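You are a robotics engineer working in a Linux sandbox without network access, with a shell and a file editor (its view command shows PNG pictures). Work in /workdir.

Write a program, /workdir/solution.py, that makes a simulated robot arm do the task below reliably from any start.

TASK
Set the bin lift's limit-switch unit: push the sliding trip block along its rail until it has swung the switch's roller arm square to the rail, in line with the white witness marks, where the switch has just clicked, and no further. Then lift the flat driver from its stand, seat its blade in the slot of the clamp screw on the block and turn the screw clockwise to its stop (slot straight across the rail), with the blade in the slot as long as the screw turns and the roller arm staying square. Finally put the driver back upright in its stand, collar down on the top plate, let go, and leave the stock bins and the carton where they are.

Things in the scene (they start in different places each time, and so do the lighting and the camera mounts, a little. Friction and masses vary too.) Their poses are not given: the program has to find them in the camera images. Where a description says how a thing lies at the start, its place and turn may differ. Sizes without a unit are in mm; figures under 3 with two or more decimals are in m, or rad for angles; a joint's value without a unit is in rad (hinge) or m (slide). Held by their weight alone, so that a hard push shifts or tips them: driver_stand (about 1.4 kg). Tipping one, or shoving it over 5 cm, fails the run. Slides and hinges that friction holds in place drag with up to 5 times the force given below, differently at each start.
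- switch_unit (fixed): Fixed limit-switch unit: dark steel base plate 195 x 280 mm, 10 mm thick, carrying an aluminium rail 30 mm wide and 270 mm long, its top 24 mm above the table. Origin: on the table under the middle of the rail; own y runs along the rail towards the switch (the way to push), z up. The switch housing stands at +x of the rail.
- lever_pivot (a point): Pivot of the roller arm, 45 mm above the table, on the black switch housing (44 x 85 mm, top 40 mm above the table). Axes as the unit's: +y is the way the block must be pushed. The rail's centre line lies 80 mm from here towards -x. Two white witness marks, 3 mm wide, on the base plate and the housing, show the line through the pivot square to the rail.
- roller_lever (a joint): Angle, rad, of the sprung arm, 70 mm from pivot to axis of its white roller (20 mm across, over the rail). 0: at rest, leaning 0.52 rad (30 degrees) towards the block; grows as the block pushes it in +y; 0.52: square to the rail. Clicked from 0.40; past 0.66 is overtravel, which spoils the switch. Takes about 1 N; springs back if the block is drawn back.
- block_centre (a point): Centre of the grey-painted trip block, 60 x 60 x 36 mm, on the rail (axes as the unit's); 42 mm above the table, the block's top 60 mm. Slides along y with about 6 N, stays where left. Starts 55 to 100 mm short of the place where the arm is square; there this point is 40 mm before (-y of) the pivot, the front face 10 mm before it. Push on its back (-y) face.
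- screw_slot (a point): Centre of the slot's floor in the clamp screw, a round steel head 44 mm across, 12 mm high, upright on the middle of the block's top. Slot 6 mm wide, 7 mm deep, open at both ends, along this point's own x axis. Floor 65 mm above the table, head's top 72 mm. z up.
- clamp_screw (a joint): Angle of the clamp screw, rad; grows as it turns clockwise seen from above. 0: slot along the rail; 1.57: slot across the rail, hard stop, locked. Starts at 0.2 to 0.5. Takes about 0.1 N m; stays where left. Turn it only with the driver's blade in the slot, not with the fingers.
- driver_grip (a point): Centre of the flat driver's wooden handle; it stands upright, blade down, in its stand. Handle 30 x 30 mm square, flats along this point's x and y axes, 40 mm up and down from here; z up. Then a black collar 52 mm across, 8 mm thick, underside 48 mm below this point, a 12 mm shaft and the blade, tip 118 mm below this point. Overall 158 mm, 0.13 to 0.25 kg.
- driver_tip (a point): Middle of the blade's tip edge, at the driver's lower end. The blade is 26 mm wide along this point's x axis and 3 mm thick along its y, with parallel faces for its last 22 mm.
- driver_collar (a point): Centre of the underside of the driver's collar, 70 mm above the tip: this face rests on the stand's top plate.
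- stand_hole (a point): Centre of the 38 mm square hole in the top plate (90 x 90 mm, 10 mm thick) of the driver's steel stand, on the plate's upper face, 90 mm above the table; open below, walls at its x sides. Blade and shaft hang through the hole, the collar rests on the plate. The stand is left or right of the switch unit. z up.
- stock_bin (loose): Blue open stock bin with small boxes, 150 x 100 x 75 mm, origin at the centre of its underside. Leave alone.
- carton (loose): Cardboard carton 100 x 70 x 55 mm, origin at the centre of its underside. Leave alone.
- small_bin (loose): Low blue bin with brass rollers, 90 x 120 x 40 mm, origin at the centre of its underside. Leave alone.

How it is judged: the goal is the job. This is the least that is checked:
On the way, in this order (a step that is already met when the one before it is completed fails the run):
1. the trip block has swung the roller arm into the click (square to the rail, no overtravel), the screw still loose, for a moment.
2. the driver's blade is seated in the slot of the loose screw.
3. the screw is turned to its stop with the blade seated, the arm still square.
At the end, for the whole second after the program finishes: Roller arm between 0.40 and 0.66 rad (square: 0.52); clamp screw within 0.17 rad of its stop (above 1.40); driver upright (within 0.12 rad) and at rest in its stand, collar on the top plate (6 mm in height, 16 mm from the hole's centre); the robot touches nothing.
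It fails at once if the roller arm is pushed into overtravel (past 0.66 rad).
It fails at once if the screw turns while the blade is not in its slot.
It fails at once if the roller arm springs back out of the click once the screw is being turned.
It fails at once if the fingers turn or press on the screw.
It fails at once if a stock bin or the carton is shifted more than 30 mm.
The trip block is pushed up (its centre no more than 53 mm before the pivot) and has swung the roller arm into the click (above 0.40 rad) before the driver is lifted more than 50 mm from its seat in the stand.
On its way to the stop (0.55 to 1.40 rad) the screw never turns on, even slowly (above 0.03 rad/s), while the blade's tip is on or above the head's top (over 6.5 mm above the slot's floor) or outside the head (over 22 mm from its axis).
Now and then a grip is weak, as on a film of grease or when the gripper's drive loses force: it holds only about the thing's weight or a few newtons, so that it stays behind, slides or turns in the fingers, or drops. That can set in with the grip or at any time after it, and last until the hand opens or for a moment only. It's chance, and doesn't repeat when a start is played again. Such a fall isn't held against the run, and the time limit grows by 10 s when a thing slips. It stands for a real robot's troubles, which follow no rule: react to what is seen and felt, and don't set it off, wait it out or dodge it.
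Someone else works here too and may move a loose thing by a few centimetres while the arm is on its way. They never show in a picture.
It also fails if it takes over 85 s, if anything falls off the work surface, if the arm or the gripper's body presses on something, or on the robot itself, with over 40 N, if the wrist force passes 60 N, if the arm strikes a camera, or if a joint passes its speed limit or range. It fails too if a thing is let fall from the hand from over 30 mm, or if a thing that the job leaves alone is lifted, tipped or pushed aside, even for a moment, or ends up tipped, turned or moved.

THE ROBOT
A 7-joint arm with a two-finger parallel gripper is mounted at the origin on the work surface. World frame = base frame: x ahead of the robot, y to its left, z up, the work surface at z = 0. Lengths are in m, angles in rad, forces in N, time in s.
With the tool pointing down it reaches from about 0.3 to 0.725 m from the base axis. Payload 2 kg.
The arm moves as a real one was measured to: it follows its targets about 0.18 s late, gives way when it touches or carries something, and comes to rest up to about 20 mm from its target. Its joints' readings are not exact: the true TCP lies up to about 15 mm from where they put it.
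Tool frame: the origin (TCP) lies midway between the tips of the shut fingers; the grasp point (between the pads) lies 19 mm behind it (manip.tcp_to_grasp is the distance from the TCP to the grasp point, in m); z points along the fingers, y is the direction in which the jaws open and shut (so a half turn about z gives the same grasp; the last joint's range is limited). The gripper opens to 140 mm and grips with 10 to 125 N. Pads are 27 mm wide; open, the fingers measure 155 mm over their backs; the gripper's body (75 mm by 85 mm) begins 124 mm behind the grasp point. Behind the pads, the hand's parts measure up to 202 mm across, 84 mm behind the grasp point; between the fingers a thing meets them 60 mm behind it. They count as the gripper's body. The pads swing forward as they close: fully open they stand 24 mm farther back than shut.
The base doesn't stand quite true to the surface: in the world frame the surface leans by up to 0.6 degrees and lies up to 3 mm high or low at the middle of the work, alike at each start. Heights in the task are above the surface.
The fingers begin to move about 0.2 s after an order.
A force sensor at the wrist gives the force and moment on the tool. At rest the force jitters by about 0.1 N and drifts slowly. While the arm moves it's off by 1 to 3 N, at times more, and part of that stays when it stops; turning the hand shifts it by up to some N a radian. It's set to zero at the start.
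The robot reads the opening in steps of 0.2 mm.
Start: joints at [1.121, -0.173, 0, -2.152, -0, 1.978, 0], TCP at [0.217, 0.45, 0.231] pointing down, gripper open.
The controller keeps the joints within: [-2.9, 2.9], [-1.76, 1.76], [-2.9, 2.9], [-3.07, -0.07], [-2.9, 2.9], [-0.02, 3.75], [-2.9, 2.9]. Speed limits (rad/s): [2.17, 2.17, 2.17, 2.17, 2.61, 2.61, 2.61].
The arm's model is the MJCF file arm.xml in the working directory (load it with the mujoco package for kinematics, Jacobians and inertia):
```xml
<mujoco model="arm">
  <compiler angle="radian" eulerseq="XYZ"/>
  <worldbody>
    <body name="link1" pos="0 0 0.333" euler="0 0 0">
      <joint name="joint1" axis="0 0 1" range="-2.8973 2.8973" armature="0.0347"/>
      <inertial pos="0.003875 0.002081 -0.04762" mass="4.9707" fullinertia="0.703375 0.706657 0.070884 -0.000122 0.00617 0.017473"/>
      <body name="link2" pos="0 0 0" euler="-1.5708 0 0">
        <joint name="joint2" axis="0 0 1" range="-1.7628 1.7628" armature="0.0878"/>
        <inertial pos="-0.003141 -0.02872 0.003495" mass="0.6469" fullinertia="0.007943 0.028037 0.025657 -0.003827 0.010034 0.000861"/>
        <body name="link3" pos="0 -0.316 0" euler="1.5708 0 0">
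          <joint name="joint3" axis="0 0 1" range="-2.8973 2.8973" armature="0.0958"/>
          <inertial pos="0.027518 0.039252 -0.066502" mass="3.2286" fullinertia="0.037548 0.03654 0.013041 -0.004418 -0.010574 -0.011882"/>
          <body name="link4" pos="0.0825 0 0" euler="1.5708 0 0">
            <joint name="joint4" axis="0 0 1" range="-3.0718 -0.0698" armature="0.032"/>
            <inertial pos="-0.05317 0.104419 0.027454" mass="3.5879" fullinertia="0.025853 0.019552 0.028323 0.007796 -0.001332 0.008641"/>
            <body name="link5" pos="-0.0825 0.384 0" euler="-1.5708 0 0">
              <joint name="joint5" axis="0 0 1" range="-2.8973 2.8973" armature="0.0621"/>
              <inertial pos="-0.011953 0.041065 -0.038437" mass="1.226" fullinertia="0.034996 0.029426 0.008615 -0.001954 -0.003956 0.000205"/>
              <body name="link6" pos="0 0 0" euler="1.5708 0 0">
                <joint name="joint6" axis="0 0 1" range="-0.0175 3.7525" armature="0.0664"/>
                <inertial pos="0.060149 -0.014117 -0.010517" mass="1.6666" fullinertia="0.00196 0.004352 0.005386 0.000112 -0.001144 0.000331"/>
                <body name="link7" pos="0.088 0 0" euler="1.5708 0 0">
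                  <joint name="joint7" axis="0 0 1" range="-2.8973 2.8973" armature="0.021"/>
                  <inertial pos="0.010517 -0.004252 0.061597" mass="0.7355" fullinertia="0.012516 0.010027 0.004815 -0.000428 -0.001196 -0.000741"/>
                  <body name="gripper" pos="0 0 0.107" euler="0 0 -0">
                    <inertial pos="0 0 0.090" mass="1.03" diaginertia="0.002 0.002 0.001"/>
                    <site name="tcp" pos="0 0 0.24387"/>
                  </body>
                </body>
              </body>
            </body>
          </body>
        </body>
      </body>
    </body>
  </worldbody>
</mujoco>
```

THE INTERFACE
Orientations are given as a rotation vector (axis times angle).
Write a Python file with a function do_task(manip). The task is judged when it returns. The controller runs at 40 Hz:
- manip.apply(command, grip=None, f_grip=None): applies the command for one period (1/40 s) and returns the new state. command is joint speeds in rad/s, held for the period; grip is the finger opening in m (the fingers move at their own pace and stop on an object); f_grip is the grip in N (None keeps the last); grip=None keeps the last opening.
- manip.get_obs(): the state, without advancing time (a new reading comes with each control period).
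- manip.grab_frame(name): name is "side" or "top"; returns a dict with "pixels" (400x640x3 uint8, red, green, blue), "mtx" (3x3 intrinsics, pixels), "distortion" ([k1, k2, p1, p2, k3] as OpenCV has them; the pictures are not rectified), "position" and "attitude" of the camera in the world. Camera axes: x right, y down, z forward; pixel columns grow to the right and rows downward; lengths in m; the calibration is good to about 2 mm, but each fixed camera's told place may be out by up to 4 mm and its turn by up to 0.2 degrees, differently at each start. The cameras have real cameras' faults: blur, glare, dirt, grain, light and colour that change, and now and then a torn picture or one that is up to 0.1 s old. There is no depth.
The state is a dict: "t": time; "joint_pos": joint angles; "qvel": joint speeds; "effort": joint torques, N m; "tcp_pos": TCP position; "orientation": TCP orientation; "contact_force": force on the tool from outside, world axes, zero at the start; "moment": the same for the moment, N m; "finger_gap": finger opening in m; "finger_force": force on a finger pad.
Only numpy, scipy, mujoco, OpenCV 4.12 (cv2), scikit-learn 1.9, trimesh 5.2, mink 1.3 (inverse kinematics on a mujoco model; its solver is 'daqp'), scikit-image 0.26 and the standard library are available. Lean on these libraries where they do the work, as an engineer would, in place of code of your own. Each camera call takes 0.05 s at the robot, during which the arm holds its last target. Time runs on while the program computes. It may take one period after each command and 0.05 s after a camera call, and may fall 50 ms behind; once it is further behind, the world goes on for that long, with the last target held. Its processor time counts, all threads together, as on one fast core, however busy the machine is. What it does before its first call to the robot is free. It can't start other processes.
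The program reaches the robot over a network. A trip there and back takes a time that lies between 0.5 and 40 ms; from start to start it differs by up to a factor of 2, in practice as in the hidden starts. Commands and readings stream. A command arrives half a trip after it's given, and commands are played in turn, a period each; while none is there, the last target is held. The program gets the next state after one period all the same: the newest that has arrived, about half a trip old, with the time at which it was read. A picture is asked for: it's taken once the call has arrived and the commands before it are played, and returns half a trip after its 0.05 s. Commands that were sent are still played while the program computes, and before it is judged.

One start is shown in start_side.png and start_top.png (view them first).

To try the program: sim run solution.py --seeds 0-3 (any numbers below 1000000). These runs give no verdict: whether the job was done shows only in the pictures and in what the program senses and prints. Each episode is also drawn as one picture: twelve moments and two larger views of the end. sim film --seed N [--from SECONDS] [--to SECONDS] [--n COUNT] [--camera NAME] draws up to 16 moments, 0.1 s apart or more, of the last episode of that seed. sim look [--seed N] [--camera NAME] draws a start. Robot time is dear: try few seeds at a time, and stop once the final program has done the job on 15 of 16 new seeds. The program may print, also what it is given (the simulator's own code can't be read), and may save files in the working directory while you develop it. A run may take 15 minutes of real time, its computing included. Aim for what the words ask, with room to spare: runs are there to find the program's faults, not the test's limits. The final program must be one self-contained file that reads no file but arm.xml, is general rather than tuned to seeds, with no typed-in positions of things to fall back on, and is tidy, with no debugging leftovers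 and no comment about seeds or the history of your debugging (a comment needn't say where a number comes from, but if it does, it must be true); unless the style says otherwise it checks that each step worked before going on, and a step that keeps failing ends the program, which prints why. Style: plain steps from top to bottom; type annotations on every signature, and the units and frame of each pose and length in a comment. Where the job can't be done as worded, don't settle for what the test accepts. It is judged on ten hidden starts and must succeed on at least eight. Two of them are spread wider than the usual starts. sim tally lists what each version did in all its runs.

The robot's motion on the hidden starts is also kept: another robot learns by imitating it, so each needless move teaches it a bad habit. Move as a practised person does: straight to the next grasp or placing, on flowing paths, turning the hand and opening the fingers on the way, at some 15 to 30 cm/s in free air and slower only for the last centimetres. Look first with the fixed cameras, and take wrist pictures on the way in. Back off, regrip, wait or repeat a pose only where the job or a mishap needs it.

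View /workdir/start_side.png

View /workdir/start_top.png

```bash
cd /workdir; ls -la; sim --help; sim run --help; sim look --help; sim film --help; nproc; python -V
```

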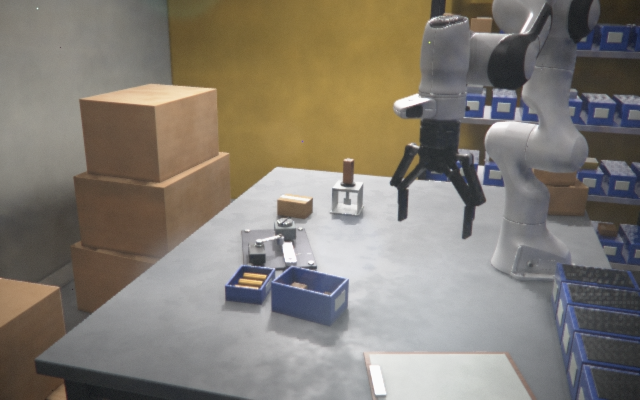

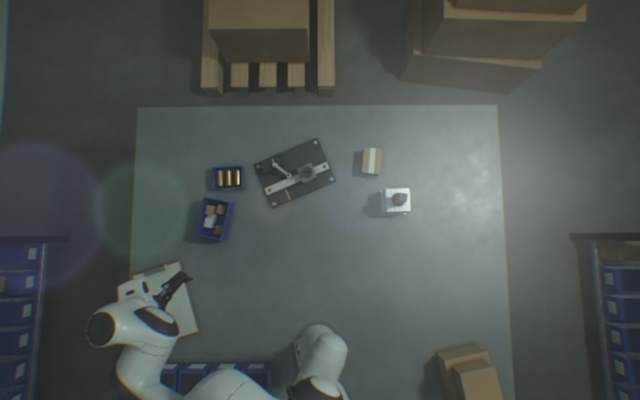

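```text
total 572
drwxr-xr-x  3 agent agent   4096 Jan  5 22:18 .
drwxr-xr-x 23 root  root    4096 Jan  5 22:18 ..
-rw-r--r--  1 agent agent   2537 Jan  1  1970 arm.xml
drwxr-xr-x  2 agent agent   4096 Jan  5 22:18 pics
-rw-r--r--  1 agent agent 332049 Jan  1  1970 start_side.png
-rw-r--r--  1 agent agent 232303 Jan  1  1970 start_top.png
usage: sim [-h] {run,look,film,tally} ...

positional arguments:
  {run,look,film,tally}

options:
  -h, --help            show this help message and exit
usage: sim run [-h] [--seeds SEEDS] [--film] program

positional arguments:
  program

options:
  -h, --help     show this help message and exit
  --seeds SEEDS
  --film
usage: sim look [-h] [--seed SEED] [--camera CAMERA]

options:
  -h, --help       show this help message and exit
  --seed SEED
  --camera CAMERA
usage: sim film [-h] [--seed SEED] [--from START] [--to STOP] [--n N]
                [--camera CAMERA]

options:
  -h, --help       show this help message and exit
  --seed SEED
  --from START
  --to STOP
  --n N
  --camera CAMERA
4
Python 3.13.15
```

```bash
cd /workdir; mkdir -p dev data; cat > dev/grab.py <<'E'
import pickle, time, numpy as np, os
def do_task(manip):
    o=manip.get_obs()
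    fr={n:[manip.grab_frame(n) for i in range(6)] for n in ("top","side")}
    k=len([f for f in os.listdir('/workdir/data') if f.startswith('s')])
    print(k,o, manip.tcp_to_grasp, manip.get_obs()['t'], [a for a in dir(manip) if not a.startswith('_')])
    for n in fr: print({k:v for k,v in fr[n][0].items() if k!='pixels'})
    pickle.dump(fr,open('/workdir/data/s_%d.pkl'%time.time_ns(),'wb'))
E
time sim run dev/grab.py --seeds 0-1; ls data pics; sim tally
```

```bash
cd /workdir; time sim look --seed 2; sim look --seed 2 --camera foo; ls pics
```

```text
seed 0: ran (2.33 s)
  peaks (forces smoothed over 0.04 s; joint_speed as a share of its limit): {'wrist_N': 0.04, 'joint_speed': 0.0}
  printed:
    0 {'t': 0.0, 'joint_pos': array([ 1.12099501e+00, -1.69495154e-01,  9.92776510e-06, -2.15224727e+00,
           -1.16073790e-07,  1.97837876e+00,  9.55937741e-06]), 'qvel': array([-1.78689786e-03, -9.49682710e-04, -1.29793562e-03,  6.09187834e-05,
            1.10562176e-03,  2.50347158e-03,  3.66896290e-04]), 'effort': array([  0.17925664, -26.26467846,   0.03389504,  24.30516503,
             0.65480856,   2.64963858,   0.03650786]), 'tcp_pos': array([0.21712198, 0.44971554, 0.22898427]), 'orientation': array([ 2.65892462,  1.66885541, -0.00581269]), 'contact_force': array([0., 0., 0.]), 'moment': array([-0.00146493, -0.00094757, -0.00220349]), 'finger_force': 0.0, 'finger_gap': 0.140067} 0.0188 1.0083 ['IKError', 'apply', 'get_obs', 'grab_frame', 'tcp_to_grasp']
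    {'mtx': array([[354.9,   0. , 319.5],
           [  0. , 354.9, 199.5],
           [  0. ,   0. ,   1. ]]), 'distortion': array([-0.05,  0.06,  0.  ,  0.  ,  0.  ]), 'position': array([ 0.41441421, -0.02576206,  1.41454754]), 'attitude': array([-2.15867313,  2.1705169 , -0.13654348])}
    {'mtx': array([[606.3,   0. , 316.5],
           [  0. , 606.3, 205. ],
           [  0. ,   0. ,   1. ]]), 'distortion': array([0.0227, 0.    , 0.    , 0.    , 0.    ]), 'position': array([0.15796934, 1.59917847, 0.6570005 ]), 'attitude': array([-0.31908472,  2.41938591, -1.75376515])}
seed 1: ran (2.16 s)
  peaks (forces smoothed over 0.04 s; joint_speed as a share of its limit): {'wrist_N': 0.04, 'joint_speed': 0.0}
  printed:
    1 {'t': 0.0, 'joint_pos': array([ 1.12100133e+00, -1.69489362e-01,  1.11404922e-06, -2.15225356e+00,
            1.66923119e-06,  1.97839548e+00, -2.93244270e-06]), 'qvel': array([-0.0015253 , -0.00028532,  0.0021151 ,  0.00160851,  0.00133018,
            0.00114558,  0.00087941]), 'effort': array([  0.17977151, -26.26084736,   0.03573679,  24.30972553,
             0.65822125,   2.65110999,   0.03644787]), 'tcp_pos': array([0.21712356, 0.44971763, 0.22897986]), 'orientation': array([ 2.65892112,  1.66887066, -0.00580918]), 'contact_force': array([0., 0., 0.]), 'moment': array([ 0.00217442, -0.00497498,  0.0014719 ]), 'finger_force': 0.0, 'finger_gap': 0.140067} 0.0188 0.85 ['IKError', 'apply', 'get_obs', 'grab_frame', 'tcp_to_grasp']
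    {'mtx': array([[354.9,   0. , 319.5],
           [  0. , 354.9, 199.5],
           [  0. ,   0. ,   1. ]]), 'distortion': array([-0.05,  0.06,  0.  ,  0.  ,  0.  ]), 'position': array([ 0.3992706 , -0.01580043,  1.43705757]), 'attitude': array([-2.13735645,  2.18029961, -0.14118614])}
    {'mtx': array([[606.3,   0. , 316.5],
           [  0. , 606.3, 205. ],
           [  0. ,   0. ,   1. ]]), 'distortion': array([0.0227, 0.    , 0.    , 0.    , 0.    ]), 'position': array([0.15741069, 1.61380542, 0.67108289]), 'attitude': array([-0.26502932,  2.41496203, -1.73100436])}
2 run
data:
s_1799187763469082639.pkl
s_1799187763740712953.pkl

pics:
version 1, dev/grab.py: 2 runs, on seeds 0-1; peak wrist force 0 N, highest fall 0 mm, largest shift of a thing to be left alone 0 mm
The program as it stands hasn't run.

real	0m5.666s
user	0m0.019s
sys	0m0.009s
```

```text
picture: /workdir/pics/look_1.png
look_1.png

real	0m1.833s
user	0m0.018s
sys	0m0.009s
refused: cameras: side, top
```

```bash
cd /workdir; sed -i 's/^    print(k.*//; s/^    for n in fr: print.*//; s/range(6)/range(4)/' dev/grab.py; for s in $(seq 2 15); do sim run dev/grab.py --seeds $s >/dev/null; done; cd data; i=0; for f in $(ls s_*.pkl); do mv $f start$i.pkl; i=$((i+1)); done; cd ..
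cat > dev/mont.py <<'E'
import pickle,cv2,numpy as np
T=[];S=[]
for i in range(16):
    d=pickle.load(open(f'data/start{i}.pkl','rb'))
    T.append(cv2.resize(d['top'][0]['pixels'][90:290,160:480,::-1],None,fx=1.5,fy=1.5,interpolation=cv2.INTER_CUBIC))
    S.append(cv2.resize(d['side'][0]['pixels'][140:380,130:514,::-1],None,fx=1.25,fy=1.25,interpolation=cv2.INTER_CUBIC))
for n,L in(('t',T),('s',S)):
    cv2.imwrite(f'pics/m{n}.png',np.vstack([np.hstack(L[i*4:i*4+4]) for i in range(4)]))
E
python dev/mont.py
```

View /workdir/pics/mt.png

View /workdir/pics/ms.png

View /workdir/pics/look_1.png

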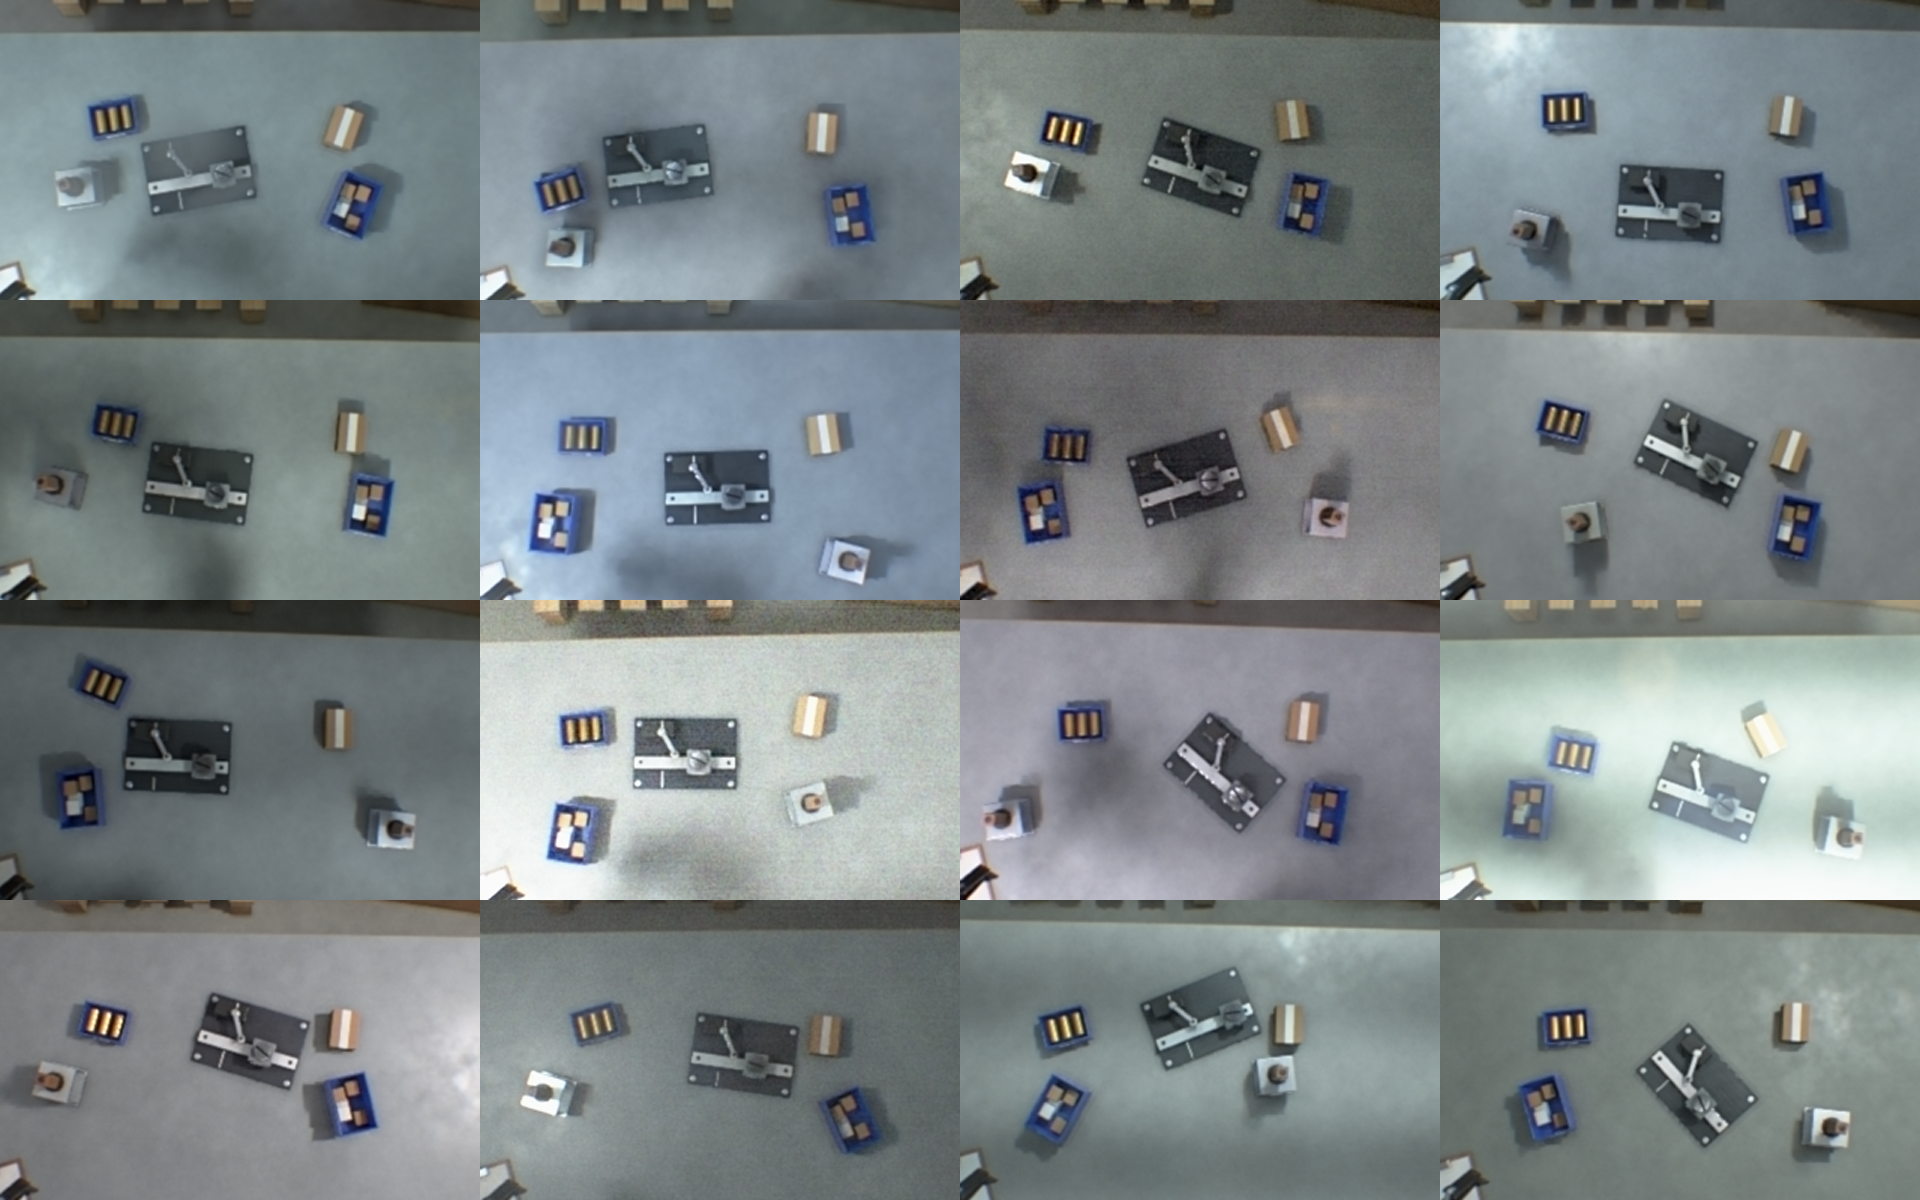

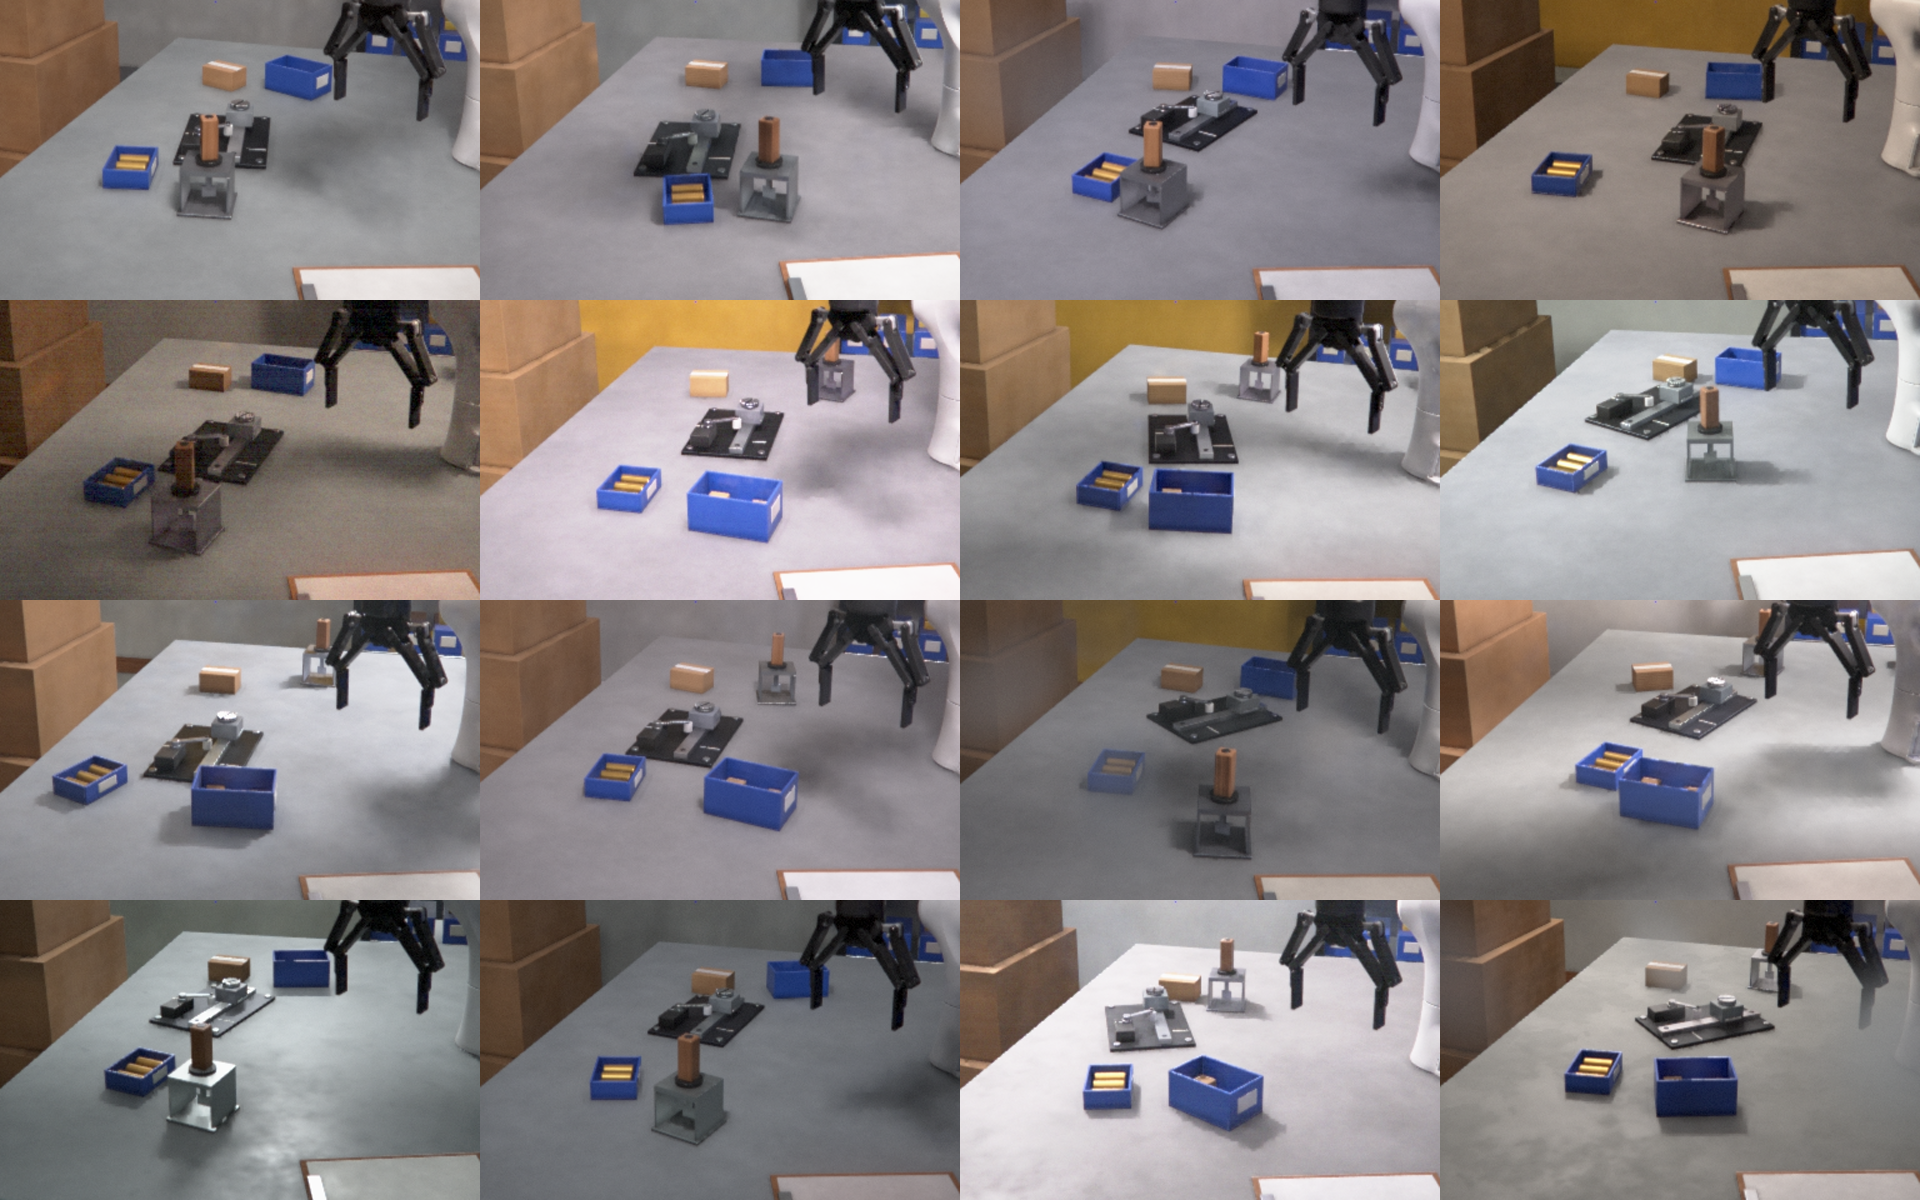

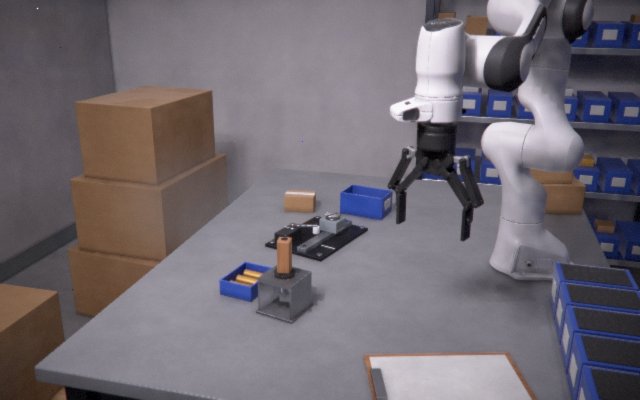

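```bash
cd /workdir; cat > dev/common.py <<'E'
import pickle,cv2,numpy as np
from scipy.spatial.transform import Rotation as Rot
def load(i): return pickle.load(open(f'/workdir/data/start{i}.pkl','rb'))
def avg(frs): return np.mean([f['pixels'].astype(np.float32) for f in frs],0)
def proj(f,P):
    P=np.asarray(P,float); R=Rot.from_rotvec(f['attitude']).as_matrix()
    c=(P-f['position'])@R; x=c[...,:2]/c[...,2:]; r2=(x**2).sum(-1,keepdims=True); d=f['distortion']
    x=x*(1+d[0]*r2+d[1]*r2**2); K=f['mtx']
    return x*[K[0,0],K[1,1]]+K[:2,2]
def samp(img,uv,m=cv2.INTER_CUBIC): return cv2.remap(img,uv[...,0].astype(np.float32),uv[...,1].astype(np.float32),m)
def norm(a):
    lo,hi=np.percentile(a,[0.2,99.8]); return np.clip((a-lo)/(hi-lo)*255,0,255).astype(np.uint8)
def grid(L,n):
    L=list(L)
    while len(L)%n: L.append(L[0]*0)
    return np.vstack([np.hstack(L[i:i+n]) for i in range(0,len(L),n)])
E
cat > dev/z.py <<'E'
from common import *
L=[]
for i,c,(u,v) in [(3,'top',(313,225)),(5,'top',(318,215)),(3,'top',(220,243)),(9,'top',(380,226)),(3,'side',(347,280)),(7,'side',(347,250)),(5,'side',(335,243)),(14,'side',(282,235)),(10,'side',(340,305)),(1,'side',(360,275)),(12,'side',(291,282)),(9,'side',(367,197))]:
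    a=avg(load(i)[c])[v-50:v+50,u-50:u+50,::-1]
    L.append(norm(cv2.resize(a,None,fx=5,fy=5,interpolation=cv2.INTER_CUBIC)))
cv2.imwrite('/workdir/pics/z.png',grid(L,4))
E
python dev/z.py
```

View /workdir/pics/z.png

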